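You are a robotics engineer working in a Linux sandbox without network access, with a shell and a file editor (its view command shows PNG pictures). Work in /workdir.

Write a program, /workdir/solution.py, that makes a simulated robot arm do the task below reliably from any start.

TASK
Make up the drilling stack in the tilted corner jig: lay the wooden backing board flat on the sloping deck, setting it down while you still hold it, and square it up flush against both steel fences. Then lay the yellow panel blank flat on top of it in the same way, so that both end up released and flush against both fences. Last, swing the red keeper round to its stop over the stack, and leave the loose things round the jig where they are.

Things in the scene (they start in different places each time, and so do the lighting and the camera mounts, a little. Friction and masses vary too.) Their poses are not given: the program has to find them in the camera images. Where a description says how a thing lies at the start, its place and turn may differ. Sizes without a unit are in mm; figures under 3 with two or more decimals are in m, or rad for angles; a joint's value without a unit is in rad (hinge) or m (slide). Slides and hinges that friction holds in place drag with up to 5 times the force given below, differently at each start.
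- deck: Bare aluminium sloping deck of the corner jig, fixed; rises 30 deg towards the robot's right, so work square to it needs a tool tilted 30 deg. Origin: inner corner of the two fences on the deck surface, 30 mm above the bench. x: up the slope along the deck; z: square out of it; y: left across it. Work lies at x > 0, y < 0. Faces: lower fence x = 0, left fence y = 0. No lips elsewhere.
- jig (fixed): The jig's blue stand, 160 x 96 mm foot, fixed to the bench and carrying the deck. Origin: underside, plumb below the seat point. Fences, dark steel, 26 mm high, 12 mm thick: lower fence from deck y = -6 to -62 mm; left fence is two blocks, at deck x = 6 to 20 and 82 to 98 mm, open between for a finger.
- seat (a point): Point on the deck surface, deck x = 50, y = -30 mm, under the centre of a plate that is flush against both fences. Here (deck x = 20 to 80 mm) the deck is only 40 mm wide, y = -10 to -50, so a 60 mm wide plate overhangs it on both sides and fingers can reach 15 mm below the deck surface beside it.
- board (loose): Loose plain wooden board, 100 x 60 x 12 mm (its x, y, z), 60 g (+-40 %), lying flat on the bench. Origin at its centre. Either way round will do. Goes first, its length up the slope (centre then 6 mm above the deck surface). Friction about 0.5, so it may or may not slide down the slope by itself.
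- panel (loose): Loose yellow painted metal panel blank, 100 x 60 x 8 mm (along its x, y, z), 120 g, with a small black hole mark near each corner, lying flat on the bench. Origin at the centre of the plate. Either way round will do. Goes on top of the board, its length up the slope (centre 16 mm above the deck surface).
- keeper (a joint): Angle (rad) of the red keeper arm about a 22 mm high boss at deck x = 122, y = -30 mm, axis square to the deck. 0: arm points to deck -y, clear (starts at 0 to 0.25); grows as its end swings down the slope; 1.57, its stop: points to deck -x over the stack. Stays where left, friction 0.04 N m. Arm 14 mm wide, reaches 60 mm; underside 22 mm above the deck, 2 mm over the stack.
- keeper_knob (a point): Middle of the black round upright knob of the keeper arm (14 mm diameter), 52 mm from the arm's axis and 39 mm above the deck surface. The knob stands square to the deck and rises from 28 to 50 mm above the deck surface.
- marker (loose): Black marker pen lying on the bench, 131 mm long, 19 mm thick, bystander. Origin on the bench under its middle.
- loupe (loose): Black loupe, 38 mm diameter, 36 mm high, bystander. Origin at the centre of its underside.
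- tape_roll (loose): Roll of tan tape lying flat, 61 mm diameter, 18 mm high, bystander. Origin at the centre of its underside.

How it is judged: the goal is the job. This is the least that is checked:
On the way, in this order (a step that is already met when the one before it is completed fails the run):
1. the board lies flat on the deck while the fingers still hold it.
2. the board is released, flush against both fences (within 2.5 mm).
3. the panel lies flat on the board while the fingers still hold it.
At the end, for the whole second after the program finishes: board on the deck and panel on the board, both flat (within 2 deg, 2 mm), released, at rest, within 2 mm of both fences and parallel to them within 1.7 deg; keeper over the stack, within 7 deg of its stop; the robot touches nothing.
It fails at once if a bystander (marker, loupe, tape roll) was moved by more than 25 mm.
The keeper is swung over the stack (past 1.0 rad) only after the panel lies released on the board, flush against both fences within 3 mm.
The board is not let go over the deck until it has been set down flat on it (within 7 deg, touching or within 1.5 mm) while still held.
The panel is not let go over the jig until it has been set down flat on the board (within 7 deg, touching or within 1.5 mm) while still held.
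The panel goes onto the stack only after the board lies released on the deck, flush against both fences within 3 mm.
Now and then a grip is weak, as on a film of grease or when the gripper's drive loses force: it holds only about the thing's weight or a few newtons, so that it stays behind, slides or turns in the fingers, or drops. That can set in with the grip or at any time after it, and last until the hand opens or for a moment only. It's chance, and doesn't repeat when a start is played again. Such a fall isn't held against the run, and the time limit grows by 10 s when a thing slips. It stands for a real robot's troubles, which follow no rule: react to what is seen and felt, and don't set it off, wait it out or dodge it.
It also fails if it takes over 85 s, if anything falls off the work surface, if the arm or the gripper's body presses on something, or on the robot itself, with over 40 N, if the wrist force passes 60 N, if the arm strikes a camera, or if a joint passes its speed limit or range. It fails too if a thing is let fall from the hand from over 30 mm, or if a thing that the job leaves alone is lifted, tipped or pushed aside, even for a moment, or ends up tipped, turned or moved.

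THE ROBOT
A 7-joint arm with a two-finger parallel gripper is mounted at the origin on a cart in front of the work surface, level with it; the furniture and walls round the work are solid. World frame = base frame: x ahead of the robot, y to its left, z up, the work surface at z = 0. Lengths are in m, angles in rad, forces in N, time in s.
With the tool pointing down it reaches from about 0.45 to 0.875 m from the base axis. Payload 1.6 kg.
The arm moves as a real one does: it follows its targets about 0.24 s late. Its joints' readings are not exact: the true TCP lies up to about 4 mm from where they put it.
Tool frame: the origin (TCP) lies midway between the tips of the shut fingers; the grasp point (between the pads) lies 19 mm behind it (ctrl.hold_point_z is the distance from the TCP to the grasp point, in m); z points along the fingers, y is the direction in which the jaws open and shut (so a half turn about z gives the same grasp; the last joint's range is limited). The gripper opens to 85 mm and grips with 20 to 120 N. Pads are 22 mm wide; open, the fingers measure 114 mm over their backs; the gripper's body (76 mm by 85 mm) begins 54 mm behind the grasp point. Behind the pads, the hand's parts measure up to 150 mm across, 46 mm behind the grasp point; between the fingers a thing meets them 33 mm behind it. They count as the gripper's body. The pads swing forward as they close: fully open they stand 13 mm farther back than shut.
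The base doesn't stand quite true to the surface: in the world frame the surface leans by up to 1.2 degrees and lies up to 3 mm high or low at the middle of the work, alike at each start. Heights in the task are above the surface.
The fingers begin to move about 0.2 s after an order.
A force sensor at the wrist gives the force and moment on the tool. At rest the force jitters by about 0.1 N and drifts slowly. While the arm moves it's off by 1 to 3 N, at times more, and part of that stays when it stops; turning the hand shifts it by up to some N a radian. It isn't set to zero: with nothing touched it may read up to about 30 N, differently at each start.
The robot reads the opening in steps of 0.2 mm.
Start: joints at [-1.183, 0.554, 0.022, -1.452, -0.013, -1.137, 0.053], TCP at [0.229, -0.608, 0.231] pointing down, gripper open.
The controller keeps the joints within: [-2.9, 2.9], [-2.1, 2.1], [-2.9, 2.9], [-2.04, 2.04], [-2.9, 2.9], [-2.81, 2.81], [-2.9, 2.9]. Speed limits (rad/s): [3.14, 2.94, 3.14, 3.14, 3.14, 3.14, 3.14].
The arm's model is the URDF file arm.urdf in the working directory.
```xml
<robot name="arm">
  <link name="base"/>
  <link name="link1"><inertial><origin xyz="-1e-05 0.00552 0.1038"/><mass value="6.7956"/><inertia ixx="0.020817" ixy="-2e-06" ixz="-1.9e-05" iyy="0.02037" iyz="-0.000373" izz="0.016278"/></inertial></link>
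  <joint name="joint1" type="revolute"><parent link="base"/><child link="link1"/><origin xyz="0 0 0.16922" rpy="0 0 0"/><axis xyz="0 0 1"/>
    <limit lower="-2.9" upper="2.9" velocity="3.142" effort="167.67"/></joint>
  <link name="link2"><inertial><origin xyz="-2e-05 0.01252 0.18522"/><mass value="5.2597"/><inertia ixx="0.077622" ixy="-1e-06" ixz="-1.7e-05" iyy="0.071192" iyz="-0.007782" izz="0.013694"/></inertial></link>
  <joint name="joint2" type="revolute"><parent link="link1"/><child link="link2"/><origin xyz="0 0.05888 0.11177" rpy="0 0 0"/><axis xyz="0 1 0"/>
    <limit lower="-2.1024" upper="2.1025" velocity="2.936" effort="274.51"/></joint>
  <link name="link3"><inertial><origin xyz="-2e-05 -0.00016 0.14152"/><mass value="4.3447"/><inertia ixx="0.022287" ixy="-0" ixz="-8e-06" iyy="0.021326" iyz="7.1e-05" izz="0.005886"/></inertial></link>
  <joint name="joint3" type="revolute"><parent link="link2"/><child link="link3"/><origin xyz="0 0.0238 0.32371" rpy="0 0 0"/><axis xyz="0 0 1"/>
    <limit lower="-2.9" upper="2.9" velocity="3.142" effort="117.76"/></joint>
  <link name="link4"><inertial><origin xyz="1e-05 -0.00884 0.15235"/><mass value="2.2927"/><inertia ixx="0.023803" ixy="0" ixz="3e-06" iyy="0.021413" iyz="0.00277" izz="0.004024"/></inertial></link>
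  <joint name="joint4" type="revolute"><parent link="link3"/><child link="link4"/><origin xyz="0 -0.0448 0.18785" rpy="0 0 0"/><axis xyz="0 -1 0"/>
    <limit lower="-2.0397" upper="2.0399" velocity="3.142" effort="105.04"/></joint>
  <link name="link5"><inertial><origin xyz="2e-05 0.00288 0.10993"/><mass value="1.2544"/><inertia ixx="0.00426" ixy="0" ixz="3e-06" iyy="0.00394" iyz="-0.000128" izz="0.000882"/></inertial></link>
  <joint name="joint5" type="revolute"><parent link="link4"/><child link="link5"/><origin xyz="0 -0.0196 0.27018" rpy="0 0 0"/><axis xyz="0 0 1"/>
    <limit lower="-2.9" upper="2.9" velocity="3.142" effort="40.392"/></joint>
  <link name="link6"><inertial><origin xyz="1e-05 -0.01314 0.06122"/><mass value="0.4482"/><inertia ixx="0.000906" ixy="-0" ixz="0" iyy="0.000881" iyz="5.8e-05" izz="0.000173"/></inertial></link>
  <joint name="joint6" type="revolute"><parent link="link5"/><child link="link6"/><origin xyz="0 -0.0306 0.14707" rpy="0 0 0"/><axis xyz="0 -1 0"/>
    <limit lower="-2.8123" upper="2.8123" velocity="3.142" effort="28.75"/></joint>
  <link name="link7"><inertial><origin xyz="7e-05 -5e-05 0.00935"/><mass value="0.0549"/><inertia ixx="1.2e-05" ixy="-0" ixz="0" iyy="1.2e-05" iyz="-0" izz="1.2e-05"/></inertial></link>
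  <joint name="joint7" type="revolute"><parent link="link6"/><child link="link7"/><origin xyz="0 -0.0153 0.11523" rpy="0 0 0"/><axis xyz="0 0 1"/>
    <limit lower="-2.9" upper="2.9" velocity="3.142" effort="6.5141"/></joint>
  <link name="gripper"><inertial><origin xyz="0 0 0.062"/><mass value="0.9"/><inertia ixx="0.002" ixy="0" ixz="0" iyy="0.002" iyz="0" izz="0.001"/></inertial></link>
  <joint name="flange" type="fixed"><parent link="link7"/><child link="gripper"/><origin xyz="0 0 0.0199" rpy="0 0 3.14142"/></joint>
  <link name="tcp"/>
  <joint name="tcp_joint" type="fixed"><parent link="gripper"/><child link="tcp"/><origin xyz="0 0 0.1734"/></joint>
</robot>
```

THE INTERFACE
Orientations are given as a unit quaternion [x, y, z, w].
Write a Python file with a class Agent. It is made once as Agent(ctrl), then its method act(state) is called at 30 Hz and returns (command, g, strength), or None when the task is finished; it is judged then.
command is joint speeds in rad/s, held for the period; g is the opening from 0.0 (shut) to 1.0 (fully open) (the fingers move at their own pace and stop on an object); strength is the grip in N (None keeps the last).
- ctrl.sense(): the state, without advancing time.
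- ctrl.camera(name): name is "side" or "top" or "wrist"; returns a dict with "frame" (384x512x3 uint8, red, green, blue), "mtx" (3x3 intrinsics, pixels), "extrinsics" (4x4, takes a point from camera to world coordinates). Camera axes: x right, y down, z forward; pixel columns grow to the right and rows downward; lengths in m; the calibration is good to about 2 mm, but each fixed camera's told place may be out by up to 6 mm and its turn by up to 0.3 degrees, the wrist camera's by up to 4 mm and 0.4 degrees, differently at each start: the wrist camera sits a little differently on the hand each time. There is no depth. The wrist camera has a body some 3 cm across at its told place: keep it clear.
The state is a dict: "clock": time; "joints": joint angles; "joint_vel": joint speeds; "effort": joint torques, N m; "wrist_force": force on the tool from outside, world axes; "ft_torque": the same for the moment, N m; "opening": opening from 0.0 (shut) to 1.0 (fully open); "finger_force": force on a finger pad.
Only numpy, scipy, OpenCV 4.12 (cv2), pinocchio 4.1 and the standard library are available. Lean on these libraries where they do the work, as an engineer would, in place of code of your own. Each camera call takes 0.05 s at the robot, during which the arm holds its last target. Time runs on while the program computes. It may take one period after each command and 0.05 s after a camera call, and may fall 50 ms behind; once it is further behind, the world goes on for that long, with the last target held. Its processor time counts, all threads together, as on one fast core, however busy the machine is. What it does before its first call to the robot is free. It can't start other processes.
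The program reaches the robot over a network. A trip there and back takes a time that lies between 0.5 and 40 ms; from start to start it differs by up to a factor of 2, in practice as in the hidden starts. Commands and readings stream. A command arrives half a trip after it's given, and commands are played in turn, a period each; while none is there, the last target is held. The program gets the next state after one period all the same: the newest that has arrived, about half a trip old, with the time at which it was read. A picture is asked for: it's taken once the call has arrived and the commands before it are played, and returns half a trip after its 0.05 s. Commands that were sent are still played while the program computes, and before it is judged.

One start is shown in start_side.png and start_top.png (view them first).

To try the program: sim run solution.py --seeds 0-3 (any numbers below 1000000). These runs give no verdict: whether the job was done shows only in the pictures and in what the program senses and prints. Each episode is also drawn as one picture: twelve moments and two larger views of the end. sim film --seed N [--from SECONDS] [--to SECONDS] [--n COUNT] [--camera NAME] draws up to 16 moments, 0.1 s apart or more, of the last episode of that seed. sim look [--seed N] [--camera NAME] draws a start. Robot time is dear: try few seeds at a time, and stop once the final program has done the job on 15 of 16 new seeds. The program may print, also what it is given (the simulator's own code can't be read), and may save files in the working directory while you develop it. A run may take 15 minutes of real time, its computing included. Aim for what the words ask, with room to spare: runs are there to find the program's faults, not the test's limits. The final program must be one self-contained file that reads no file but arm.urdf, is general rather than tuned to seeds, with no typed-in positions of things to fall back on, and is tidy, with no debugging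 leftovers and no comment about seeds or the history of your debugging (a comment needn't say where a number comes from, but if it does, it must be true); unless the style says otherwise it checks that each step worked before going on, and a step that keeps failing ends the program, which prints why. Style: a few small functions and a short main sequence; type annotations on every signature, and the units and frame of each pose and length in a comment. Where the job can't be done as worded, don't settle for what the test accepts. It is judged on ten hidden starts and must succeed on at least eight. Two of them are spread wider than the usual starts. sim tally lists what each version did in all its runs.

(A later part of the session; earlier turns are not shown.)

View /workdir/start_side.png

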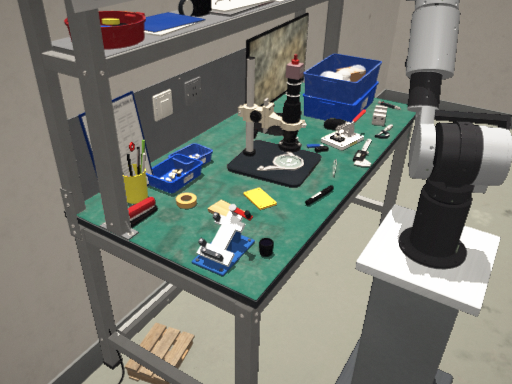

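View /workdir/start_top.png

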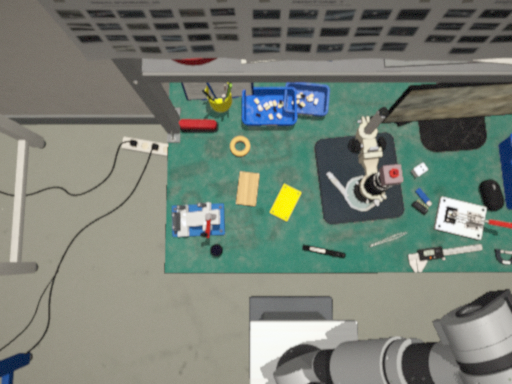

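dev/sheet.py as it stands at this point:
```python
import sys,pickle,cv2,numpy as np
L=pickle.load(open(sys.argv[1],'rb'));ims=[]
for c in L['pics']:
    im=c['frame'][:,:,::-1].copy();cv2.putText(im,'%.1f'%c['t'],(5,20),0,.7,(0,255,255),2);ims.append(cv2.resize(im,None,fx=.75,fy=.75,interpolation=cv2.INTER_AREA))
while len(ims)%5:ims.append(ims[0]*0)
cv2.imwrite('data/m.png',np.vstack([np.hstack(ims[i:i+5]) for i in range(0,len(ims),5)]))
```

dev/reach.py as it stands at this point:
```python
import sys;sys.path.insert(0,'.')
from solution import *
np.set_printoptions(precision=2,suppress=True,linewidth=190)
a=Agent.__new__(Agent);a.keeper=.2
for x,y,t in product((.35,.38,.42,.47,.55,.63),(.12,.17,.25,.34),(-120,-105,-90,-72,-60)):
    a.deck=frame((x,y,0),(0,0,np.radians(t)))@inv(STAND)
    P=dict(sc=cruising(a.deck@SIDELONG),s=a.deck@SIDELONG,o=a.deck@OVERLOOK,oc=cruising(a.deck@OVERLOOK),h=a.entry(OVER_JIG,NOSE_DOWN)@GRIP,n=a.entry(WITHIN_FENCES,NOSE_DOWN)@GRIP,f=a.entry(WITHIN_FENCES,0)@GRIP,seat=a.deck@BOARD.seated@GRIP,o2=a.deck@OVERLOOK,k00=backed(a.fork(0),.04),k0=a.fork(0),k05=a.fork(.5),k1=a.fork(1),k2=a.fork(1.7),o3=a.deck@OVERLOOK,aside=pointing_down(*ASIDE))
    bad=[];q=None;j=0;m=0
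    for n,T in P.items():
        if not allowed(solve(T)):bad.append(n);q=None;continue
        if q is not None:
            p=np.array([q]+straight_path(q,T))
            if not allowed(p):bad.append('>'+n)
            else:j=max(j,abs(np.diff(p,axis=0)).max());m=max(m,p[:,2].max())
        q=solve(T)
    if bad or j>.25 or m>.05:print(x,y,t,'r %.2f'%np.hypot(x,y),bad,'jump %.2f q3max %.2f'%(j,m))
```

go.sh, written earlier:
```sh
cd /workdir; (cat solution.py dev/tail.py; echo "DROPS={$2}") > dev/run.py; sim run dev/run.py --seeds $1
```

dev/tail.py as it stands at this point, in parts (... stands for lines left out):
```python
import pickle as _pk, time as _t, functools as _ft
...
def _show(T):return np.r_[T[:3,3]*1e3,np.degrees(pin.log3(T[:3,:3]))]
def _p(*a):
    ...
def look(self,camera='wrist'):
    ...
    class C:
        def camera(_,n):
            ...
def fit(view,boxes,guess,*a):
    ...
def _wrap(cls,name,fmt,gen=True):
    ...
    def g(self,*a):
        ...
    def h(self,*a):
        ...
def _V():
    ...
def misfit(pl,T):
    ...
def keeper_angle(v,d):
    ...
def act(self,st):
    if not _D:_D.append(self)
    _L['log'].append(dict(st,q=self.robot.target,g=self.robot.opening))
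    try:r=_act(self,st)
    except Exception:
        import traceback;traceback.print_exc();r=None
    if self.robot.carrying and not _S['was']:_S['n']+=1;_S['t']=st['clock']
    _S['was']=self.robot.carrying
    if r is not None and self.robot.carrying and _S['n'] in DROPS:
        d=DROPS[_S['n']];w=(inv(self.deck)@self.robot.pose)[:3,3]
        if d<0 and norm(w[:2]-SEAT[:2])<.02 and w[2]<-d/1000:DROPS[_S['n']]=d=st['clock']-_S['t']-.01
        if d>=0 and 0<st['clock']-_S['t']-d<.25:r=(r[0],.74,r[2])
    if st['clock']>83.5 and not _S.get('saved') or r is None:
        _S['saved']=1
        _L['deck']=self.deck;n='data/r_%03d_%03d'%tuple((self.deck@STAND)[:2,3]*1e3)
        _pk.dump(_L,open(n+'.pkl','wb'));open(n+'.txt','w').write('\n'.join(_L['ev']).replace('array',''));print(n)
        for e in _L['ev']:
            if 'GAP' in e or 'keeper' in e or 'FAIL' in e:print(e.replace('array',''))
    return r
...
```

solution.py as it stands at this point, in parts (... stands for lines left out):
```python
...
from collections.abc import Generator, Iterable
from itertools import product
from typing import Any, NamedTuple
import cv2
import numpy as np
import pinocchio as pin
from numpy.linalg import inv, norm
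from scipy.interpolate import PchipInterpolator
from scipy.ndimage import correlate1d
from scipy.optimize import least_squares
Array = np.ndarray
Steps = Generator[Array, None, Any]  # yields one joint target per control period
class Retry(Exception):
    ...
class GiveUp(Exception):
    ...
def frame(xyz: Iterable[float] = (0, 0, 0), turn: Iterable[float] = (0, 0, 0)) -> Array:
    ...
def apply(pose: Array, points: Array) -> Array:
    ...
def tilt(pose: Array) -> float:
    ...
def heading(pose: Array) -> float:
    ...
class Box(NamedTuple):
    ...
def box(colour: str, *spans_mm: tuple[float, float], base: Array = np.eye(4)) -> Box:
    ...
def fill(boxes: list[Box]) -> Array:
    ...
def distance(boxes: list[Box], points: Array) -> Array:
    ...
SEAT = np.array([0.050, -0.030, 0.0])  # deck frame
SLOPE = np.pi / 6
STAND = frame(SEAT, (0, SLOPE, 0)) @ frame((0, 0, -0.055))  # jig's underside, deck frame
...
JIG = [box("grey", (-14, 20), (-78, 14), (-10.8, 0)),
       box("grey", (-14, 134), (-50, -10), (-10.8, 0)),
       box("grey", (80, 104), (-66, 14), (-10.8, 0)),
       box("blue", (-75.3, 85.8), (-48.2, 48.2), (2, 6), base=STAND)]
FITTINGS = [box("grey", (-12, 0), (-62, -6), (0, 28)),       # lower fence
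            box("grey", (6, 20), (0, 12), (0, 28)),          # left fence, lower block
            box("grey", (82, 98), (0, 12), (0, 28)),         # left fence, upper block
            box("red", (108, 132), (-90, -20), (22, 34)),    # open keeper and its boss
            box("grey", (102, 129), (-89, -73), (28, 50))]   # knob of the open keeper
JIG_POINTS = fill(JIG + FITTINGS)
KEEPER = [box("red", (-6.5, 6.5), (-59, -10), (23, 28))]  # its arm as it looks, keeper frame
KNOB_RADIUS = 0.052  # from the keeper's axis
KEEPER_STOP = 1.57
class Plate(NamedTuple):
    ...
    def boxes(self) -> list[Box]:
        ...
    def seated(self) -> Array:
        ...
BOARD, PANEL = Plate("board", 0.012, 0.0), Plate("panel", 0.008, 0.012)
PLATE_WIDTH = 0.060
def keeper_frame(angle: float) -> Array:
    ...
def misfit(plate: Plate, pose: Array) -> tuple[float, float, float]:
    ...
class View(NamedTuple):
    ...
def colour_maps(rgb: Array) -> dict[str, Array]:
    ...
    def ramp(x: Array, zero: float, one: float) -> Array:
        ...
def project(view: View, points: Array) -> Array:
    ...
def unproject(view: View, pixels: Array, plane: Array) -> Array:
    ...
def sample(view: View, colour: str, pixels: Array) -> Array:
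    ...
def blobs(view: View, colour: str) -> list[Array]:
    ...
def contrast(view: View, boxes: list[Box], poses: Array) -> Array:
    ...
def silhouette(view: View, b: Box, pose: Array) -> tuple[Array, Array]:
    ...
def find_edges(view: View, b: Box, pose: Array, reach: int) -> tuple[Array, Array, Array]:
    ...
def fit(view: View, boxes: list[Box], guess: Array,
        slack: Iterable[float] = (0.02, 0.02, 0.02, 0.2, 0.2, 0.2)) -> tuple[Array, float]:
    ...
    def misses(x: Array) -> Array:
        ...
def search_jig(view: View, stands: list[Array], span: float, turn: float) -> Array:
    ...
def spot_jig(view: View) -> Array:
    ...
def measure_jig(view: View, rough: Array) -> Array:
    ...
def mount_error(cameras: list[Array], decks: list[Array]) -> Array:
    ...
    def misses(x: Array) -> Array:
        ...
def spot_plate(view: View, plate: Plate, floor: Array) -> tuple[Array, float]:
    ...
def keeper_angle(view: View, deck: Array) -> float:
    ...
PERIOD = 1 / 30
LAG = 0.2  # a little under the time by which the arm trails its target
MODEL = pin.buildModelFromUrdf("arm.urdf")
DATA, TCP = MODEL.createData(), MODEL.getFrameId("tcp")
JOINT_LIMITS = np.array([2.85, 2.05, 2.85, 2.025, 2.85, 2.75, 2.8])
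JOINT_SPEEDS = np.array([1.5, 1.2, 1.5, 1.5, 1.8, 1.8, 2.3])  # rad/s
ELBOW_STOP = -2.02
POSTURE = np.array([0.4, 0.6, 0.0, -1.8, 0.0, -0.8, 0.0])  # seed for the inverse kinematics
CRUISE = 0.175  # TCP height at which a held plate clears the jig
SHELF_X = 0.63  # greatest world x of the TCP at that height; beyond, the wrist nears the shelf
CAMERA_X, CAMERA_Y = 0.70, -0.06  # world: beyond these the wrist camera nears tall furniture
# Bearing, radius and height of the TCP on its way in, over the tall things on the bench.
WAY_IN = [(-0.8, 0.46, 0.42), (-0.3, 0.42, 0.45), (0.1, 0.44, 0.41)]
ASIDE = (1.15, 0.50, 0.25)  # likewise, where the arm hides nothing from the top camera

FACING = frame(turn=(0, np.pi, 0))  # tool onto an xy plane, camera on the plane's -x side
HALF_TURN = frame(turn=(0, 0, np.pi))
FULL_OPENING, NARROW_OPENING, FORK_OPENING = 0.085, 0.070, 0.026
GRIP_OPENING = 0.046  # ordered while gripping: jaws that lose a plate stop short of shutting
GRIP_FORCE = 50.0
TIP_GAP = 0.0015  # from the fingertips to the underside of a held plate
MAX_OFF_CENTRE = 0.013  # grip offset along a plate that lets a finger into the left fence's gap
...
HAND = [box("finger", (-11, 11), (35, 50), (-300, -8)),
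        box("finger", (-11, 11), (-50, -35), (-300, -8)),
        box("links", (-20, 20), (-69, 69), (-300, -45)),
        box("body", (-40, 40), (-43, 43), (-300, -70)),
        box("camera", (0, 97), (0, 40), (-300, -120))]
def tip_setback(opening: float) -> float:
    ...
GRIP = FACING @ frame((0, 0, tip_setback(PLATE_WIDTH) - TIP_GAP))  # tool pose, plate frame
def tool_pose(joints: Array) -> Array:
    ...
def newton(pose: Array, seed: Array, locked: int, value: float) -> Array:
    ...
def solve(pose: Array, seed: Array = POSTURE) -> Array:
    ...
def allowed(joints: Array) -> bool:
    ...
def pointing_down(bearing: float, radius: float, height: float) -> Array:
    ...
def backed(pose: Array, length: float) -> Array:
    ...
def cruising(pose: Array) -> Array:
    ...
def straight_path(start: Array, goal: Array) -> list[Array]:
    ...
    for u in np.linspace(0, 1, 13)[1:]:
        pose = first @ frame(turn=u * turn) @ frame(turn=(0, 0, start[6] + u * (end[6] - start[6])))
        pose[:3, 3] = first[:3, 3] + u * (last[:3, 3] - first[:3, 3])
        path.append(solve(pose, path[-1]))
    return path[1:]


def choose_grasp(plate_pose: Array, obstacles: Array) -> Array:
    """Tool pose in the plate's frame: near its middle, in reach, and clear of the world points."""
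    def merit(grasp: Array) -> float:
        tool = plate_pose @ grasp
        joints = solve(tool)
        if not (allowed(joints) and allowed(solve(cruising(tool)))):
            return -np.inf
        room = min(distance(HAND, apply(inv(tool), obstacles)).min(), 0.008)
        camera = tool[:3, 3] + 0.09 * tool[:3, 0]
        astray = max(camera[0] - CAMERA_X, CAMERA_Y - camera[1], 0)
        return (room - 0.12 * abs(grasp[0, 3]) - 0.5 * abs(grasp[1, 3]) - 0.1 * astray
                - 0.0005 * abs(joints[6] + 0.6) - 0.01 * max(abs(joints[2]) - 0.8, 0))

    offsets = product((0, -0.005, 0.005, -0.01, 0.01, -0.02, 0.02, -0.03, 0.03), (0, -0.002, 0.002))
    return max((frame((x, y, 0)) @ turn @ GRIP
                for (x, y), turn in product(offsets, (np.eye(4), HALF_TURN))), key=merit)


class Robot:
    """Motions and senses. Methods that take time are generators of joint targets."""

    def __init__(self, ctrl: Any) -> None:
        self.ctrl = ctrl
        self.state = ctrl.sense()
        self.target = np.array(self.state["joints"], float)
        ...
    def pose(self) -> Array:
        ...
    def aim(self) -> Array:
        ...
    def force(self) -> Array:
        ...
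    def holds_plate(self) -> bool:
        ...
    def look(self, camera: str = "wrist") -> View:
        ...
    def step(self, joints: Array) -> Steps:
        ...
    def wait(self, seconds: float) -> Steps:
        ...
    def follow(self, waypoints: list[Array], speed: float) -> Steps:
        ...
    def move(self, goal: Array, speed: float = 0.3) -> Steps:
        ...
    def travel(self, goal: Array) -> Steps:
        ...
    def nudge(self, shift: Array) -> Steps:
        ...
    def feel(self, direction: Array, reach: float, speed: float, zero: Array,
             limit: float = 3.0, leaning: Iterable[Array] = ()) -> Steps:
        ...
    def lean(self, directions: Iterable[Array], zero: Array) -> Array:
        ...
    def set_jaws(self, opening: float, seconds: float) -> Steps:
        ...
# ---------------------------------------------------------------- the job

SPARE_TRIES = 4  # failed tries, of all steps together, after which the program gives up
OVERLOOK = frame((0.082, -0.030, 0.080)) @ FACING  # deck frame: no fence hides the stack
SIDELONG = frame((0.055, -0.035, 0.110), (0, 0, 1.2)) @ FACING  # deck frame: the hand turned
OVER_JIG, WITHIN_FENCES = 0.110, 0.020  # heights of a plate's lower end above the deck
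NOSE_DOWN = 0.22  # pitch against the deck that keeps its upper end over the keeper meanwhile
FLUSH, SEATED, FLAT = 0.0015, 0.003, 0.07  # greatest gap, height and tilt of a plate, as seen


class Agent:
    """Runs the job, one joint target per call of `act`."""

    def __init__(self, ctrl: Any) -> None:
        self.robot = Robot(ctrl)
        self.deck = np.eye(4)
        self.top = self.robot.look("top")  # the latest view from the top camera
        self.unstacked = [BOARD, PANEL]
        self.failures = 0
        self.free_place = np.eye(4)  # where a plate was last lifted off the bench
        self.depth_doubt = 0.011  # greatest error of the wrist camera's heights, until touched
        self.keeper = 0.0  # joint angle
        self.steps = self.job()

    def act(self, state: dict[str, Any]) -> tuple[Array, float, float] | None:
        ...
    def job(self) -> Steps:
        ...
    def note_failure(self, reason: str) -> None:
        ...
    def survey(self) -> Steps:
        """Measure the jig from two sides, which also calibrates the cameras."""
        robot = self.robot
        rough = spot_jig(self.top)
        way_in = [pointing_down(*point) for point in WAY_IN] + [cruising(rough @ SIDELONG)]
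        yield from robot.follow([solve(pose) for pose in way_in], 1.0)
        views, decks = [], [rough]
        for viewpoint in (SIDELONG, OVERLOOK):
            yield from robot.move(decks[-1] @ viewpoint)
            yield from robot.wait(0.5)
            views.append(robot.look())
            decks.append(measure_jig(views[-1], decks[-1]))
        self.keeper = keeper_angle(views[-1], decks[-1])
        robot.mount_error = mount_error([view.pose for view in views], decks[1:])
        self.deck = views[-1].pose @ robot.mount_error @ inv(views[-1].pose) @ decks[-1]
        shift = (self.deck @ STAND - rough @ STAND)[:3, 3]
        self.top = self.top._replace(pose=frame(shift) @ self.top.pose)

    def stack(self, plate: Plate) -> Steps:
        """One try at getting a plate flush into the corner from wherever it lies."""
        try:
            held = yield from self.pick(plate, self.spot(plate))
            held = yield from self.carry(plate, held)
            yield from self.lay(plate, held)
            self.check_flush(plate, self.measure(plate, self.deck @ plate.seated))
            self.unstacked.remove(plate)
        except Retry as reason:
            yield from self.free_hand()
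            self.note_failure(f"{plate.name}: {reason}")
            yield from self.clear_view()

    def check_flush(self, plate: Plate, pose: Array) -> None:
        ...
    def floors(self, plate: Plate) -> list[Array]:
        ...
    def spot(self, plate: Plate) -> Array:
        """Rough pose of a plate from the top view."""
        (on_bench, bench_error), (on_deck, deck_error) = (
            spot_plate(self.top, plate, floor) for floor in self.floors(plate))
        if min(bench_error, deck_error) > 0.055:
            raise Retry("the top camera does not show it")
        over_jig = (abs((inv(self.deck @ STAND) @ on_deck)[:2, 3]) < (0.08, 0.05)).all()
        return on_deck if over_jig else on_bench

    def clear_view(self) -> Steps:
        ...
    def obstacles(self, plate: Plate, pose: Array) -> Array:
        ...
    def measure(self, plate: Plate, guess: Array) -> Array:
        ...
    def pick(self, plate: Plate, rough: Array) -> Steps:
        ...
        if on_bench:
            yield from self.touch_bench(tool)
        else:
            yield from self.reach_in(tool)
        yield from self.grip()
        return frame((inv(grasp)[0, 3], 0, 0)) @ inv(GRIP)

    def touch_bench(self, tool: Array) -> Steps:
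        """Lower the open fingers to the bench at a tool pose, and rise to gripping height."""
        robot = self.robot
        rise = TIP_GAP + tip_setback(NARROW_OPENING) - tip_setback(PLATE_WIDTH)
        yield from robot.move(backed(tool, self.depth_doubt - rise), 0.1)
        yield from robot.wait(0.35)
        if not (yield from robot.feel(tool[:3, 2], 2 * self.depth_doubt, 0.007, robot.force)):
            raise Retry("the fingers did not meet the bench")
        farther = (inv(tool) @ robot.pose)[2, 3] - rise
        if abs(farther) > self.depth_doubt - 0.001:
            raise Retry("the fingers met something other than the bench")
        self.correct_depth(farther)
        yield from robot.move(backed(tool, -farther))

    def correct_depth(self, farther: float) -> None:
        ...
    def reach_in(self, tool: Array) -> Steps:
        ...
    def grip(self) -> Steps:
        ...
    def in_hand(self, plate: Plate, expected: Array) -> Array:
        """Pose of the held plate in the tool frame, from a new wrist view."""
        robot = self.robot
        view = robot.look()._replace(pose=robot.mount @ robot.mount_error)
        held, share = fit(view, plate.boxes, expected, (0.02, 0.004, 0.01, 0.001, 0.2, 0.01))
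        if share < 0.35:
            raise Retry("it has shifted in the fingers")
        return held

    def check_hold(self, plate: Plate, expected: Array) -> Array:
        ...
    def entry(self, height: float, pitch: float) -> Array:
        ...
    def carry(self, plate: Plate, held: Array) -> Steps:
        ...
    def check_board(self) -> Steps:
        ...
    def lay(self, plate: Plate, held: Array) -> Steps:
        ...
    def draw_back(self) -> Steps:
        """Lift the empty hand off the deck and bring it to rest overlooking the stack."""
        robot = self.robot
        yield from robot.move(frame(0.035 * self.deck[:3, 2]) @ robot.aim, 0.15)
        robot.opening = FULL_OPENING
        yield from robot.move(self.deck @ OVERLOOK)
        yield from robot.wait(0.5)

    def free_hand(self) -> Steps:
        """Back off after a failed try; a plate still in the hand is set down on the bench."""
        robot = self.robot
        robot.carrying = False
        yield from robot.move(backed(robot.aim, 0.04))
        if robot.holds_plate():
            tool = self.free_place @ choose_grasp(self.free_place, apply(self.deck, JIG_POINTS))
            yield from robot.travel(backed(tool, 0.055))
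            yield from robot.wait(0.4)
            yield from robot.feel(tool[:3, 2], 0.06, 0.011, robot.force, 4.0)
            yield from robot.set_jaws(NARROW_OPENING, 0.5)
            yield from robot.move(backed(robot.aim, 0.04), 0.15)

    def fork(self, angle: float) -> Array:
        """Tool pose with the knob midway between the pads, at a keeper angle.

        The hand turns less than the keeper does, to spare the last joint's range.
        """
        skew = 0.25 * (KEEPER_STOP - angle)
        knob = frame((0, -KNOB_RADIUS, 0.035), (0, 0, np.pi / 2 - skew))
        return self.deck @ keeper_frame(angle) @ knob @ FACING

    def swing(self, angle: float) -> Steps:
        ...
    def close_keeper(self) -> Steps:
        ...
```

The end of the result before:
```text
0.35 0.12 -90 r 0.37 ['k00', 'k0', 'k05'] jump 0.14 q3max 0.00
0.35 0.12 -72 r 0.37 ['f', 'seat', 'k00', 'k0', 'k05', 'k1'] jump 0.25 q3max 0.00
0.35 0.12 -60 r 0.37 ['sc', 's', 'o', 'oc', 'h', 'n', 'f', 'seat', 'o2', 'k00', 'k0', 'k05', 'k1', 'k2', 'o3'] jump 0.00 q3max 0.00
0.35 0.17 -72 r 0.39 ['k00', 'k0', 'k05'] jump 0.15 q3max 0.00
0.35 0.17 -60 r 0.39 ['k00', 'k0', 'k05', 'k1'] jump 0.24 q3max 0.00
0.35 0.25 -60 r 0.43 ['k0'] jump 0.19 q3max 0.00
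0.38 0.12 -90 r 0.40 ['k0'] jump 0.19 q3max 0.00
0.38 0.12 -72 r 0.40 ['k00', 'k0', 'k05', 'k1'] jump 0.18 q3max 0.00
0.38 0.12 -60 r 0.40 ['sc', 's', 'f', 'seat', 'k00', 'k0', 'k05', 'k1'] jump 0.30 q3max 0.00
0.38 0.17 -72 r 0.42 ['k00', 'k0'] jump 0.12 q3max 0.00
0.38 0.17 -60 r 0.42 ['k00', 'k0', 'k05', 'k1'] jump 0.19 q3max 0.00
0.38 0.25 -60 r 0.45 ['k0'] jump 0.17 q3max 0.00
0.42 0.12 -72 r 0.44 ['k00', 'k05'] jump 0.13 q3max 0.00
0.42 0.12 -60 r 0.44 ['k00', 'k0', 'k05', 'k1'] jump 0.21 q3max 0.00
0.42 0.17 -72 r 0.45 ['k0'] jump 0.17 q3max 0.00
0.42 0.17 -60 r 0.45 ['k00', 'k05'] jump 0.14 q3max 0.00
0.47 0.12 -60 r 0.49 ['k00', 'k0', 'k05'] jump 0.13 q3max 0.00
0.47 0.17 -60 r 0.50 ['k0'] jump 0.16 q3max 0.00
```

```bash
cd /workdir; python3 - <<'E'
from solution import *
np.set_printoptions(precision=2,suppress=True,linewidth=190)
a=Agent.__new__(Agent)
for x,y,t in((.47,.17,-60),(.47,.12,-60),(.42,.17,-72),(.38,.25,-60),(.42,.12,-72),(.47,.15,-72),(.6,.15,-60),(.38,.34,-120)):
    a.deck=frame((x,y,0),(0,0,np.radians(t)))@inv(STAND)
    print(x,y,t,*[solve(a.fork(k)) for k in(0,.5,1.7)])
E
```

```text
0.47 0.17 -60 [ 1.24  0.81 -0.86 -2.02  0.12 -0.54 -2.82] [ 1.25  0.81 -0.8  -2.02  0.05 -0.54 -2.33] [ 0.89  0.63 -0.26 -2.02 -0.6  -0.68 -0.82]
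0.47 0.12 -60 [ 1.23  0.96 -1.07 -2.02  0.57 -0.54  2.96] [ 1.26  0.97 -1.03 -2.02  0.53 -0.54 -2.85] [ 1.05  0.73 -0.58 -2.02 -0.29 -0.53 -1.16]
0.42 0.17 -72 [ 1.4   0.93 -1.03 -2.02  0.39 -0.71 -2.83] [ 1.37  0.87 -0.89 -2.02  0.22 -0.69 -2.24] [ 0.97  0.63 -0.3  -2.02 -0.45 -0.77 -0.72]
0.38 0.25 -60 [ 1.59  0.93 -1.02 -2.02  0.39 -0.7  -2.83] [ 1.57  0.87 -0.89 -2.02  0.22 -0.68 -2.25] [ 1.17  0.63 -0.3  -2.02 -0.45 -0.77 -0.73]
0.42 0.12 -72 [ 1.34  1.4  -1.49 -2.02  1.11 -1.01  2.68] [ 1.39  1.17 -1.25 -2.02  0.81 -0.79 -2.89] [ 1.14  0.76 -0.65 -2.02 -0.12 -0.64 -1.08]
0.47 0.15 -72 [ 1.14  0.73 -0.73 -2.02 -0.08 -0.65 -2.47] [ 1.1   0.71 -0.62 -2.02 -0.19 -0.66 -1.95] [ 0.64  0.59  0.   -2.02 -0.68 -0.85 -0.61]
0.6 0.15 -60 [ 0.44  0.57  0.   -1.95 -0.82 -0.75 -2.18] [ 0.48  0.6   0.   -1.95 -0.82 -0.75 -1.76] [ 0.52  0.69  0.   -1.81 -0.76 -0.81 -0.89]
0.38 0.34 -120 [ 0.91  0.65  0.   -1.72 -0.07 -1.29 -1.27] [ 0.91  0.7   0.   -1.66 -0.07 -1.3  -0.9 ] [ 0.83  0.77  0.   -1.57 -0.11 -1.32 -0.06]
```

```bash
cd /workdir; sed -i 's/skew = 0.25 \*/skew = 0.38 */' solution.py; sed -i 's/norm(w\[:2\]-SEAT\[:2\])<.02/norm(w[:2]-SEAT[:2])<.06/' dev/tail.py; sh dev/go.sh 5 "1:-75,3:-100"; grep -v "fit " $(ls -t data/r_*.txt | head -1); python3 dev/sheet.py $(ls -t data/r_*.pkl | head -1)
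```

View /workdir/data/m.png

```text
seed 5: ran (69.33 s, 0.55 s of it while the program computed)
  peaks (forces smoothed over 0.04 s; joint_speed as a share of its limit): {'wrist_N': 15.45, 'joint_speed': 0.64}
  printed:
    Trying again: board: it slipped out of the fingers.
    Trying again: panel: it slipped out of the fingers.
    Done: both plates are stacked flush and the keeper is at its stop.
    data/r_458_271
      5.1 keeper 0.007
      5.1 survey (([458.36, 269.56,   0.99,   0.08,  -0.45, -92.42]), ([ 0.  ,  0.31,  0.09, -0.48, -0.05, -0.02]), 'keeper 0.01')
     15.3 note_failure FAIL board: it slipped out of the fingers
     33.2 GAP check_flush board 0.23 h 0.43 tilt 0.60 yaw 0.03 share 0.99
     41.8 GAP check_board board 0.39 h 0.00 tilt 0.00 yaw -0.05 share 0.52
     43.7 note_failure FAIL panel: it slipped out of the fingers
     52.6 GAP check_board board 1.10 h 0.00 tilt 0.00 yaw -0.18 share 0.49
     61.5 GAP check_flush panel 0.11 h 0.11 tilt 0.09 yaw 0.02 share 1.00
     61.5 keeper 0.008
     67.8 keeper 1.575
     67.8 GAP check_flush panel 0.26 h 0.26 tilt 0.35 yaw 0.13 share 0.96
seed 5 drawn, picture: /workdir/pics/film_11_5.png
1 run
  5.1 keeper 0.007
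  5.1 survey (([458.36, 269.56,   0.99,   0.08,  -0.45, -92.42]), ([ 0.  ,  0.31,  0.09, -0.48, -0.05, -0.02]), 'keeper 0.01')
  7.5 measure ('board', ([ 0.05,  0.9 , -2.23,  0.72, -0.37, -0.05]), '1.00')
 10.2 feel (True, 'F', ([ 6.79, -1.03, 13.17]), 'tcp', ([ 215.1 ,   38.24, -167.29]))
 10.2 correct_depth -3.4
 11.0 grip 58.3 mm 54 N
 11.5 in_hand (([-0.75,  0.45,  0.94, -0.01, -0.12,  0.1 ]), '0.88', 'vs seat', ([ 179.36,   68.79, -146.03,  -12.89,   27.97,  -47.77]))
 13.6 in_hand (([-0.74,  0.42,  0.68, -0.01, -0.08,  0.08]), '0.86', 'vs seat', ([ 71.57,   2.15, 108.28,  -1.28,  -9.  ,  -4.03]))
 15.3 note_failure FAIL board: it slipped out of the fingers
 19.0 measure ('board', ([ 4.51,  2.04, -1.75,  1.33, -2.77, -0.03]), '0.93')
 21.9 feel (False, 'F', ([0.1 , 0.26, 0.22]), 'tcp', ([ 52.21, -37.3 ,  -3.01]))
 22.6 grip 58.3 mm 55 N
 23.0 in_hand (([-2.27,  0.33, -0.07,  0.  , -2.49,  0.2 ]), '0.88', 'vs seat', ([ 1.69, -6.01, 15.63, -1.41,  0.16, -0.18]))
 24.1 in_hand (([-2.17,  0.33, -0.09,  0.01, -2.01, -0.01]), '0.84', 'vs seat', ([ 30.38,  -3.83, 127.53,  -0.71,  -5.22,  -0.33]))
 25.9 in_hand (([-2.29,  0.34, -0.02,  0.  , -2.64,  0.22]), '0.88', 'vs seat', ([ 4.53, -4.05, 20.41,  0.05, -0.94,  0.3 ]))
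 27.0 feel (False, 'F', ([-0.05,  0.39, -0.31]), 'tcp', ([ 57.07, -34.29,   4.39]))
 28.2 feel (True, 'F', ([ 0.66, -0.25,  3.87]), 'tcp', ([ 56.92, -34.08,  -4.48]))
 29.6 feel (True, 'F', ([5.69, 1.8 , 4.01]), 'tcp', ([ 52.36, -33.8 ,  -4.39]))
 30.9 feel (True, 'F', ([ 4.74, -7.78,  4.17]), 'tcp', ([ 52.36, -30.35,  -4.1 ]))
 31.3 in_hand (([ 0.75,  0.33,  0.2 ,  0.01, -1.94,  0.09]), '0.82', 'vs seat', ([ 3.24,  0.02,  0.31, -0.27, -0.17,  0.05]))
 31.3 gap lay board 3.27 h 0.31 tilt 0.32 yaw 0.05 share 0.82
 33.2 measure ('board', ([-0.03, -0.2 , -0.43,  0.27, -0.53,  0.04]), '0.99')
 33.2 GAP check_flush board 0.23 h 0.43 tilt 0.60 yaw 0.03 share 0.99
 35.7 measure ('panel', ([-0.58, -0.51, -0.25,  0.35,  0.67, -0.06]), '1.00')
 38.3 feel (True, 'F', ([ 5.32, -2.22,  9.27]), 'tcp', ([ 123.42,  120.07, -116.27]))
 38.3 correct_depth 0.2
 39.1 grip 58.1 mm 54 N
 39.5 in_hand (([-0.8 ,  0.37,  0.48, -0.  ,  0.03, -0.38]), '0.82', 'vs seat', ([  88.44,  149.7 , -104.66,  -32.15,   17.17, -120.19]))
 41.8 GAP check_board board 0.39 h 0.00 tilt 0.00 yaw -0.05 share 0.52
 42.3 in_hand (([-0.57,  0.31,  0.42, -0.  , -0.48, -0.29]), '0.85', 'vs seat', ([ 41.07,  -0.5 , 109.42,  -0.06,  -4.51,  -0.27]))
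 43.7 note_failure FAIL panel: it slipped out of the fingers
 47.4 measure ('panel', ([-0.97, -2.9 , -0.61, -1.18,  1.8 , -1.37]), '0.98')
 50.3 feel (False, 'F', ([-0.05, -0.1 , -0.09]), 'tcp', ([ 51.55, -38.34,  10.18]))
 51.0 grip 58.1 mm 53 N
 51.4 in_hand (([-1.53,  0.32, -0.97, -0.  , -1.25, -0.  ]), '0.82', 'vs seat', ([ 1.33, -7.1 , 15.8 , -1.29,  0.41, -0.29]))
 52.6 GAP check_board board 1.10 h 0.00 tilt 0.00 yaw -0.18 share 0.49
 53.1 in_hand (([-1.47,  0.29, -1.14, -0.  , -1.38,  0.01]), '0.82', 'vs seat', ([ 41.34,  -0.33, 107.93,  -0.06,  -5.01,  -0.14]))
 54.9 in_hand (([-1.45,  0.31, -1.05, -0.  , -1.49, -0.  ]), '0.79', 'vs seat', ([ 4.84, -3.93,  8.33,  0.04, -0.43,  0.03]))
 55.2 feel (False, 'F', ([0.35, 0.15, 0.11]), 'tcp', ([ 56.16, -34.3 ,  16.42]))
 56.4 feel (True, 'F', ([ 1.18, -0.96,  5.3 ]), 'tcp', ([ 56.42, -34.19,   8.45]))
 57.7 feel (True, 'F', ([5.94, 1.22, 2.09]), 'tcp', ([ 51.58, -34.15,   8.62]))
 59.2 feel (True, 'F', ([ 4.66, -8.05,  3.59]), 'tcp', ([ 51.57, -30.25,   8.8 ]))
 59.6 in_hand (([ 0.14,  0.24, -0.9 ,  0.  , -0.98, -0.15]), '0.78', 'vs seat', ([ 1.77,  0.02,  0.11, -0.29,  0.14, -0.17]))
 59.6 gap lay panel 1.86 h 0.11 tilt 0.32 yaw -0.17 share 0.78
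 61.5 measure ('panel', ([-0.  , -0.09, -0.11,  0.08, -0.05,  0.02]), '1.00')
 61.5 GAP check_flush panel 0.11 h 0.11 tilt 0.09 yaw 0.02 share 1.00
 61.5 keeper 0.008
 66.5 feel (True, 'F', ([-2.24, -7.85,  3.83]), 'tcp', ([ 69.96, -23.82,  34.99]))
 67.8 keeper 1.575
 67.8 measure ('panel', ([ 0.2 , -0.12, -0.26,  0.04, -0.35,  0.13]), '0.96')
 67.8 GAP check_flush panel 0.26 h 0.26 tilt 0.35 yaw 0.13 share 0.96
```

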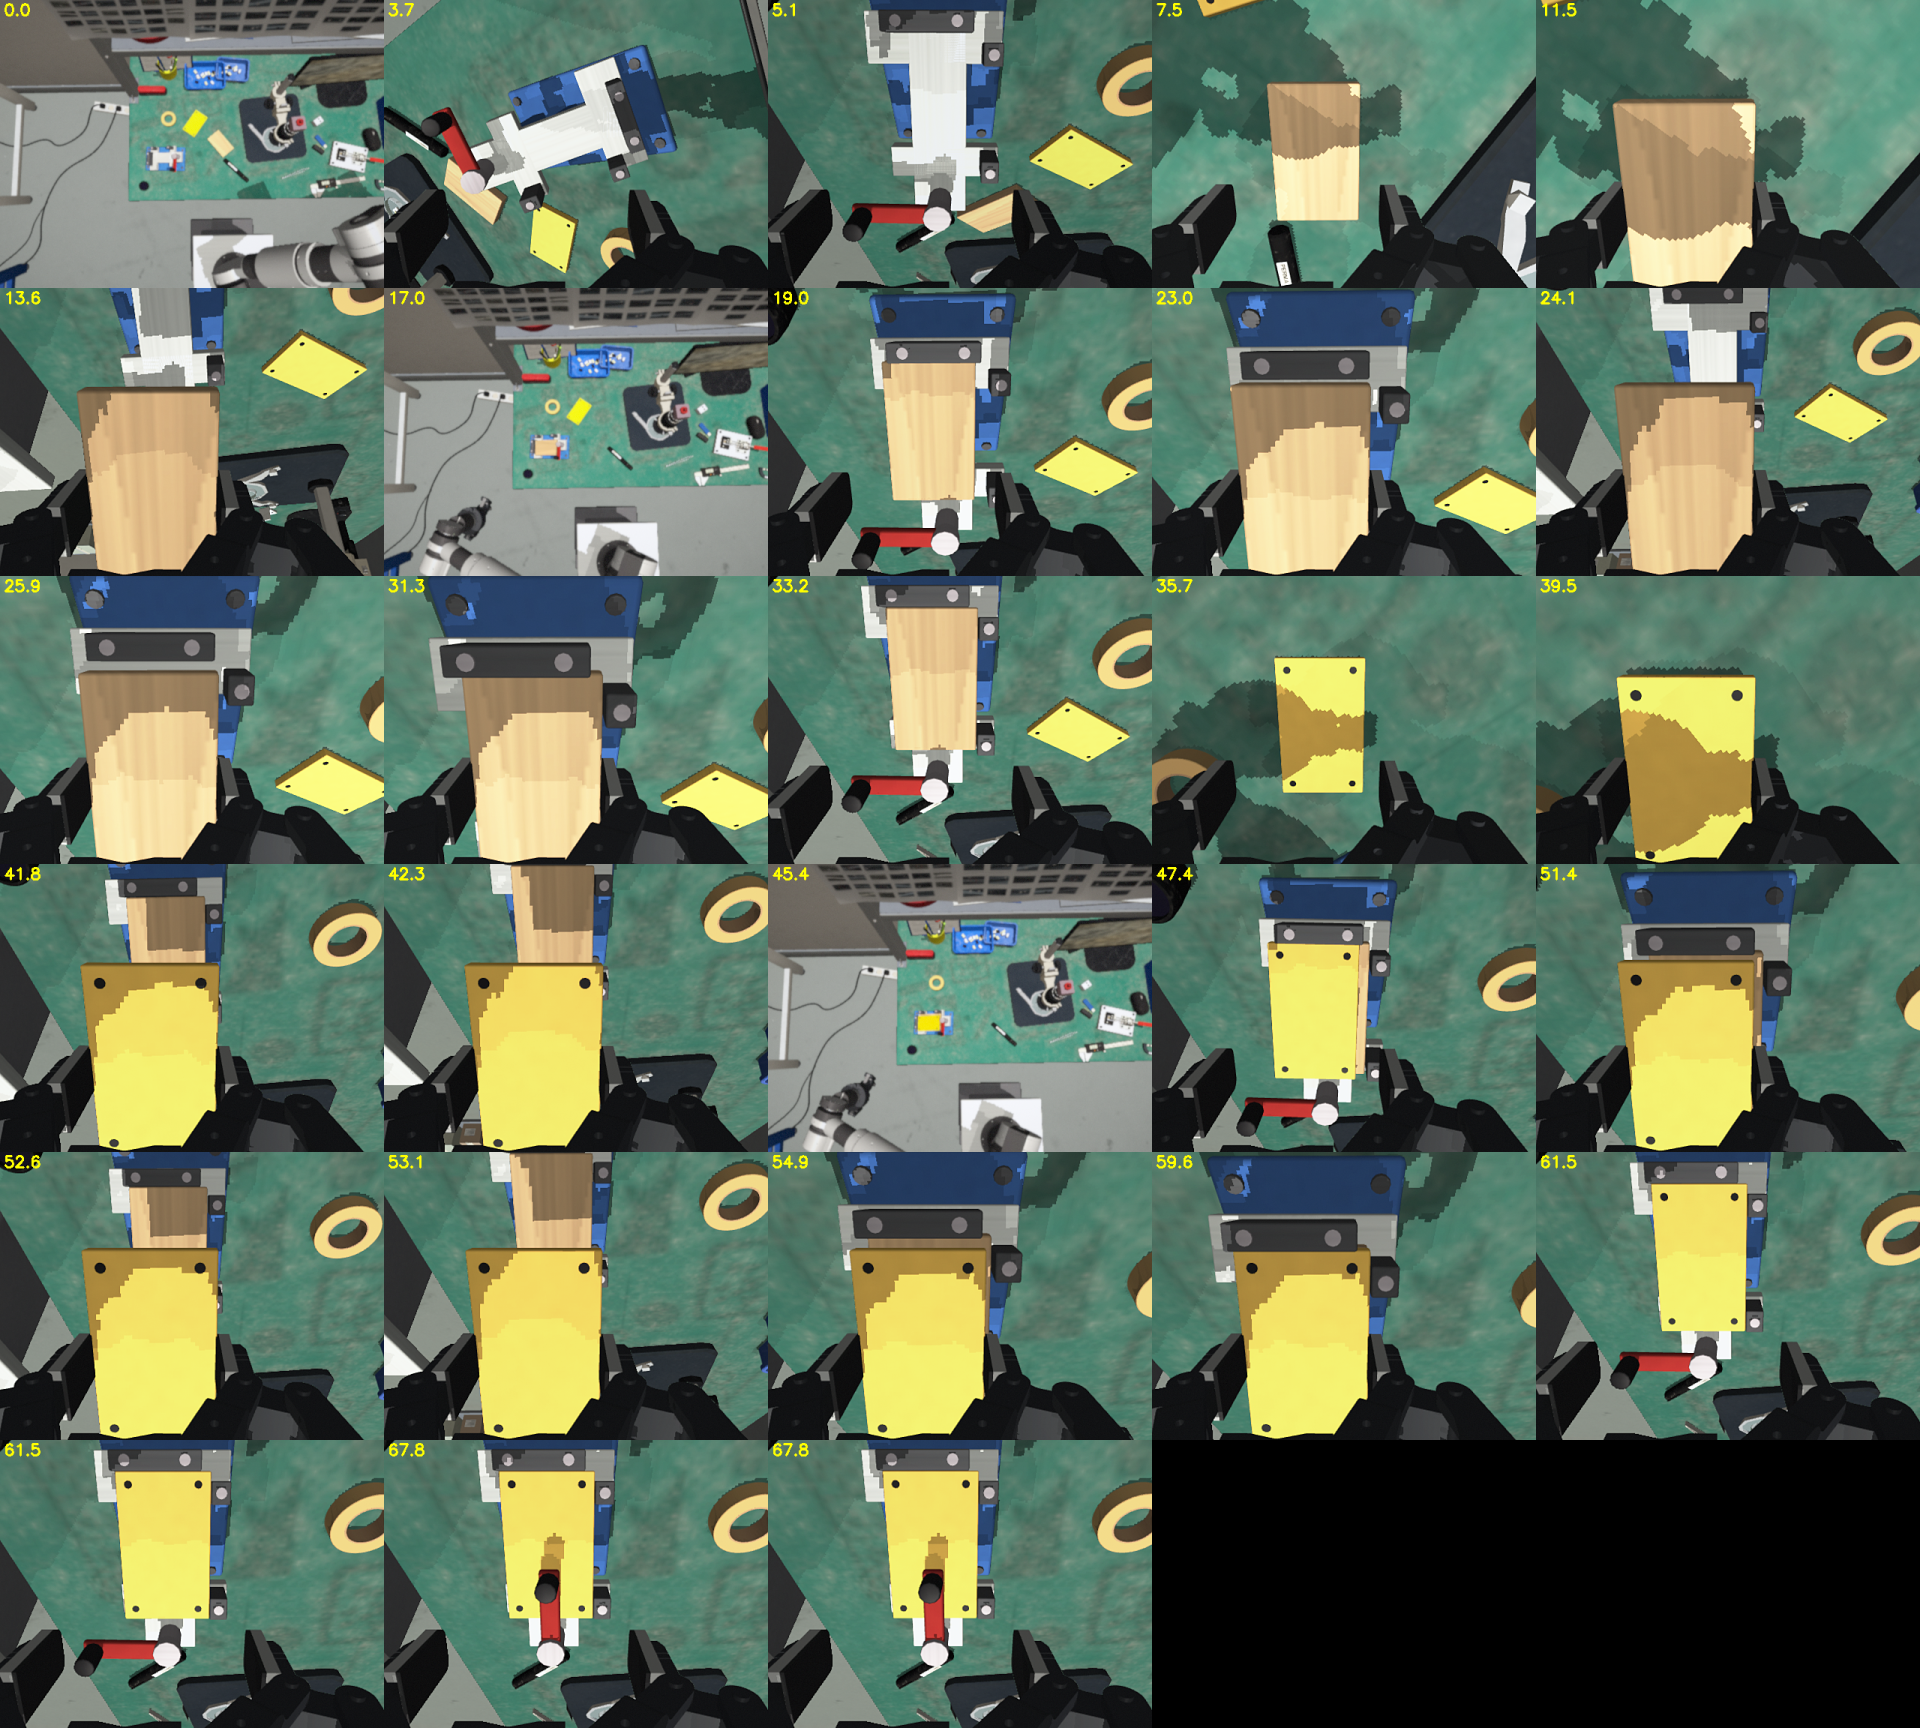

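```bash
cd /workdir; python3 - <<'E'
exec(open('dev/ed.py').read())
rep("""        held, share = fit(view, plate.boxes, expected, (""","""        slid = np.array([expected @ frame((x, 0, 0)) for x in np.arange(-0.03, 0.031, 0.002)])
        guess = slid[contrast(view, plate.boxes, slid).argmax()]
        held, share = fit(view, plate.boxes, guess, (""")
a=s.index("def choose_grasp(");b=s.index("class Robot:")
s=s[:a]+'''def grasp_merit(plate_pose: Array, tool: Array, obstacles: Array) -> float:
    """Room round the hand (m) at a tool pose, less allowances for what makes a grasp awkward."""
    joints = solve(tool)
    if not (allowed(joints) and abs(joints[2]) < 1.05 and allowed(solve(cruising(tool)))):
        return -np.inf
    room = min(distance(HAND, apply(inv(tool), obstacles)).min(), 0.008)
    along, across = abs((inv(plate_pose) @ tool)[:2, 3])
    camera = tool[:3, 3] + 0.09 * tool[:3, 0]
    astray = max(camera[0] - CAMERA_X, CAMERA_Y - camera[1], 0)
    return room - 0.12 * along - 0.5 * across - 0.1 * astray - 0.0005 * abs(joints[6] + 0.6)


def choose_grasp(plate_pose: Array, obstacles: Array) -> Array:
    """Tool pose for gripping a plate near its middle, clear of the obstacles (world points).

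    Close to the base, where a square grasp is out of reach, the hand leans outwards a little.
    """
    offsets = product((0, -0.005, 0.005, -0.01, 0.01), (0, -0.002, 0.002), (np.eye(4), HALF_TURN))
    square = [plate_pose @ frame((x, y, 0)) @ turn @ GRIP for x, y, turn in offsets]
    tangent = np.cross((0, 0, 1), plate_pose[:3, 3]) / norm(plate_pose[:2, 3])
    for lean in (0, 0.03, 0.06):
        tools = [tool @ frame(turn=lean * tangent @ tool[:3, :3]) for tool in square]
        merits = [grasp_merit(plate_pose, tool, obstacles) for tool in tools]
        if np.isfinite(max(merits)):
            return tools[np.argmax(merits)]
    raise Retry("it is out of the arm's reach")


'''+s[b:]
rep("(0, -0.005, 0.005, -0.01, 0.01), (0, -0.002, 0.002), (np.eye(4), HALF_TURN))","(0, -0.005, 0.005, -0.01, 0.01, -0.02, 0.02, -0.03, 0.03),\n                      (0, -0.002, 0.002), (np.eye(4), HALF_TURN))")
rep("""        if np.isfinite(max(merits)):
""","""        if np.isfinite(max(merits)):
""")
a=s.index("    def pick(");b=s.index("    def touch_bench(")
s=s[:a]+'''    def approach(self, plate: Plate, rough: Array, obstacles: Array) -> Steps:
        """Hover over a loose plate and measure it; returns its pose, levelled if it lies flat."""
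        viewpoint = backed(choose_grasp(rough, obstacles), 0.07)
        while distance(HAND, apply(inv(viewpoint), obstacles)).min() < 0.008:
            viewpoint = backed(viewpoint, 0.02)
        yield from self.robot.travel(viewpoint)
        yield from self.robot.wait(0.4)
        pose = self.measure(plate, rough)
        for floor in self.floors(plate):
            local = inv(floor) @ pose
            if tilt(local) < FLAT and abs(local[2, 3]) < 0.006:
                return floor @ frame(local[:3, 3], (0, 0, heading(local)))
        return pose

    def pick(self, plate: Plate, rough: Array) -> Steps:
        """Grip a loose plate; returns its expected pose in the tool frame."""
        robot = self.robot
        robot.opening = NARROW_OPENING
        obstacles = self.obstacles(plate, rough)
        pose = yield from self.approach(plate, rough, obstacles)
        tool = choose_grasp(pose, obstacles)
        if tool[:3, 0] @ robot.aim[:3, 0] < 0.9:  # a large turn is made high up
            yield from robot.travel(backed(tool, 0.07))
        yield from robot.move(backed(tool, 0.04))
        on_bench = inv(self.deck @ STAND) @ pose
        if tilt(on_bench) < FLAT and on_bench[2, 3] < 0.006:
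            yield from self.touch_bench(tool)
        else:
            yield from self.reach_in(tool)
        yield from self.grip()
        return frame(((inv(tool) @ pose)[0, 3], 0, 0)) @ inv(GRIP)

'''+s[b:]
rep("""        self.free_place = np.eye(4)  # where a plate was last lifted off the bench
""","""        self.homes: dict[Plate, Array] = {}  # where each plate lay at the start
""")
rep("""        self.top = self.top._replace(pose=frame(shift) @ self.top.pose)
""","""        self.top = self.top._replace(pose=frame(shift) @ self.top.pose)
        self.homes = {plate: self.spot(plate) for plate in self.unstacked}
""")
rep("self.free_hand()","self.free_hand(plate)")
rep("def free_hand(self)","def free_hand(self, plate: Plate)")
rep("a plate still in the hand is set down on the bench.","a plate still in the hand is set down where it lay.")
rep("tool = self.free_place @ choose_grasp(self.free_place, apply(self.deck, JIG_POINTS))","tool = choose_grasp(self.homes[plate], apply(self.deck, JIG_POINTS))")
rep('''raise Retry("the top camera does not show it")''','''raise Retry(f"the top camera does not show the {plate.name}")''')
rep("ASIDE = (1.15, 0.50, 0.25)","ASIDE = (1.1, 0.56, 0.25)")
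rep("FLUSH, SEATED, FLAT = 0.0015,","FLUSH, SEATED, FLAT = 0.0016,")
save()
E
cat > dev/t2.py <<'E'
import sys,glob,pickle,time;sys.path.insert(0,'.')
from solution import *
np.set_printoptions(precision=2,suppress=True,linewidth=190)
def show(T):return np.r_[T[:3,3]*1e3,np.degrees(pin.log3(T[:3,:3]))]
for f,idx in(('data/r_458_271.pkl',((4,BOARD),(10,BOARD),(16,PANEL),(22,PANEL))),('data/r_502_191.pkl',((6,BOARD),(25,PANEL)))):
  L=pickle.load(open(f,'rb'));l=L['log'][0];m=inv(tool_pose(l['joints']))
  for i,pl in idx:
    c=L['pics'][i];a=Agent.__new__(Agent)
    class R:
        mount=frame((.0759,.0199,-.1422));mount_error=c['err']
        def look(s):return View(colour_maps(c['frame']),c['mtx'],np.eye(4))
    j=min(L['log'],key=lambda l:abs(l['clock']-L['pics'][3]['t']));R.mount=inv(tool_pose(j['joints']))@L['pics'][3]['extrinsics'];a.robot=R()
    out=[]
    for dx,p in((0,0),(.012,0),(-.012,0),(.025,0),(-.025,0),(0,.3),(0,-.3),(.01,.2)):
        try:h=show(GRIP@a.in_hand(pl,inv(GRIP)@frame((dx,0,0),(0,p,0))));out.append('%.1f/%.1f/%.1f'%tuple(h[[0,2,4]]))
        except Retry:out.append('lost')
    print(i,out)
a=Agent.__new__(Agent);a.keeper=.1;a.deck=frame((.4,.33,0),(0,0,-1.4))@inv(STAND);ob=apply(a.deck,JIG_POINTS)
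for x,y in((.39,0),(.40,0),(.41,0),(.42,0),(.37,.15),(.70,.15),(.70,-.02),(.33,.22)):
  o=[]
  for yaw in(0,.8,1.57,2.3):
    P=frame((x,y,0),(0,0,yaw));t=time.process_time()
    try:
        T=choose_grasp(P,ob);q=solve(pointing_down(*ASIDE));ok=True
        for G in(cruising(T),backed(T,.07),backed(T,-.012),backed(T,.04),cruising(T),a.entry(OVER_JIG,NOSE_DOWN)@GRIP):
            p=np.array(straight_path(q,G));ok&=allowed(p);q=p[-1]
        o.append('%s x%.0f lean%.1f q3 %.2f (%.2fs)'%(ok,(inv(P)@T)[0,3]*1e3,180-np.degrees(tilt(T)),solve(T)[2],time.process_time()-t))
    except Retry as e:o.append(str(e))
  print(x,y,o)
E
OMP_NUM_THREADS=1 python3 dev/t2.py; python3 dev/reach.py
```

```text
4 ['-0.8/0.6/0.0', '-0.8/0.6/0.0', '-0.8/0.6/0.0', '-0.8/0.7/-0.1', '-0.8/0.7/-0.1', '-0.9/0.7/0.0', '-0.8/0.6/-0.0', '-0.9/0.4/0.6']
10 ['-2.3/-0.2/-2.6', '-2.3/-0.2/-2.6', '-2.3/-0.2/-2.6', '-2.3/-0.3/-2.6', '-2.4/-0.6/-1.9', '-2.4/-0.2/-2.6', '-2.3/-0.3/-2.7', '-2.4/-0.6/-1.9']
16 ['-0.7/0.2/-0.3', '-0.7/0.2/-0.3', '-0.7/0.2/-0.3', '-0.6/0.2/-0.4', '-0.6/0.2/-0.4', '-0.7/0.1/-0.1', '-0.6/0.2/-0.3', '-0.6/0.2/-0.4']
22 ['-1.6/-1.7/-0.5', '-1.6/-1.7/-0.5', '-1.6/-1.7/-0.5', '-1.6/-1.7/-0.5', '-1.6/-1.7/-0.5', '-1.6/-1.7/-0.5', '-1.6/-1.7/-0.5', '-1.6/-1.7/-0.5']
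6 ['-0.7/-4.2/-0.4', '-0.7/-4.2/-0.4', '-0.7/-4.2/-0.4', '-0.7/-4.2/-0.3', '-0.7/-4.2/-0.3', 'lost', '-0.7/-4.2/-0.3', '-0.7/-4.2/-0.3']
25 ['lost', 'lost', 'lost', 'lost', 'lost', 'lost', '-30.2/-9.7/-7.4', 'lost']
0.39 0 ['True x20 lean0.0 q3 -0.98 (0.07s)', 'True x30 lean0.0 q3 -0.95 (0.07s)', 'True x-0 lean3.4 q3 -1.04 (0.16s)', 'True x-30 lean0.0 q3 -0.97 (0.06s)']
0.4 0 ['True x10 lean0.0 q3 -0.98 (0.07s)', 'True x10 lean0.0 q3 -1.02 (0.07s)', 'True x-0 lean1.7 q3 -1.01 (0.12s)', 'True x-10 lean0.0 q3 -1.03 (0.06s)']
0.41 0 ['True x0 lean0.0 q3 -0.98 (0.07s)', 'True x-0 lean0.0 q3 -0.98 (0.08s)', 'True x-0 lean0.0 q3 -0.98 (0.10s)', 'True x0 lean0.0 q3 -0.98 (0.06s)']
0.42 0 ['True x0 lean0.0 q3 -0.79 (0.07s)', 'True x-0 lean0.0 q3 -0.79 (0.09s)', 'True x-0 lean0.0 q3 -0.79 (0.10s)', 'True x0 lean0.0 q3 -0.79 (0.06s)']
0.37 0.15 ['True x10 lean0.0 q3 -1.02 (0.07s)', 'True x10 lean0.0 q3 -1.02 (0.08s)', 'True x20 lean0.0 q3 -1.00 (0.06s)', 'True x-20 lean0.0 q3 -1.02 (0.06s)']
0.7 0.15 ['True x0 lean0.0 q3 0.00 (0.04s)', 'True x0 lean0.0 q3 0.00 (0.07s)', 'True x0 lean0.0 q3 0.00 (0.07s)', 'True x0 lean0.0 q3 0.00 (0.07s)']
0.7 -0.02 ['True x0 lean0.0 q3 0.00 (0.04s)', 'True x0 lean0.0 q3 0.00 (0.07s)', 'True x0 lean0.0 q3 0.00 (0.07s)', 'True x-0 lean0.0 q3 0.00 (0.07s)']
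0.33 0.22 ['True x30 lean0.0 q3 -0.76 (0.07s)', 'True x20 lean0.0 q3 -0.85 (0.07s)', 'True x20 lean0.0 q3 -1.03 (0.07s)', 'True x-20 lean1.7 q3 -1.01 (0.09s)']
0.35 0.12 -90 r 0.37 ['k00', 'k0', 'k05'] jump 0.18 q3max 0.00
0.35 0.12 -72 r 0.37 ['f', 'seat', 'k00', 'k0', 'k05', 'k1'] jump 0.31 q3max 0.00
0.35 0.12 -60 r 0.37 ['sc', 's', 'o', 'oc', 'h', 'n', 'f', 'seat', 'o2', 'k00', 'k0', 'k05', 'k1', 'k2', 'o3'] jump 0.00 q3max 0.00
0.35 0.17 -72 r 0.39 ['k00', 'k0', 'k05'] jump 0.21 q3max 0.00
0.35 0.17 -60 r 0.39 ['k00', 'k0', 'k05', 'k1'] jump 0.33 q3max 0.00
0.35 0.25 -60 r 0.43 ['k0'] jump 0.18 q3max 0.00
0.38 0.12 -90 r 0.40 ['k0'] jump 0.17 q3max 0.00
0.38 0.12 -72 r 0.40 ['k00', 'k0', 'k05', 'k1'] jump 0.23 q3max 0.00
0.38 0.12 -60 r 0.40 ['sc', 's', 'f', 'seat', 'k00', 'k0', 'k05', 'k1'] jump 0.34 q3max 0.00
0.38 0.17 -72 r 0.42 ['k0'] jump 0.19 q3max 0.00
0.38 0.17 -60 r 0.42 ['k00', 'k0', 'k05'] jump 0.26 q3max 0.00
0.42 0.12 -72 r 0.44 ['k00', 'k0'] jump 0.17 q3max 0.00
0.42 0.12 -60 r 0.44 ['k00', 'k0', 'k05', 'k1'] jump 0.25 q3max 0.00
0.42 0.17 -60 r 0.45 ['k00', 'k0', 'k05'] jump 0.18 q3max 0.00
0.47 0.12 -60 r 0.49 ['k00', 'k0'] jump 0.16 q3max 0.00
```

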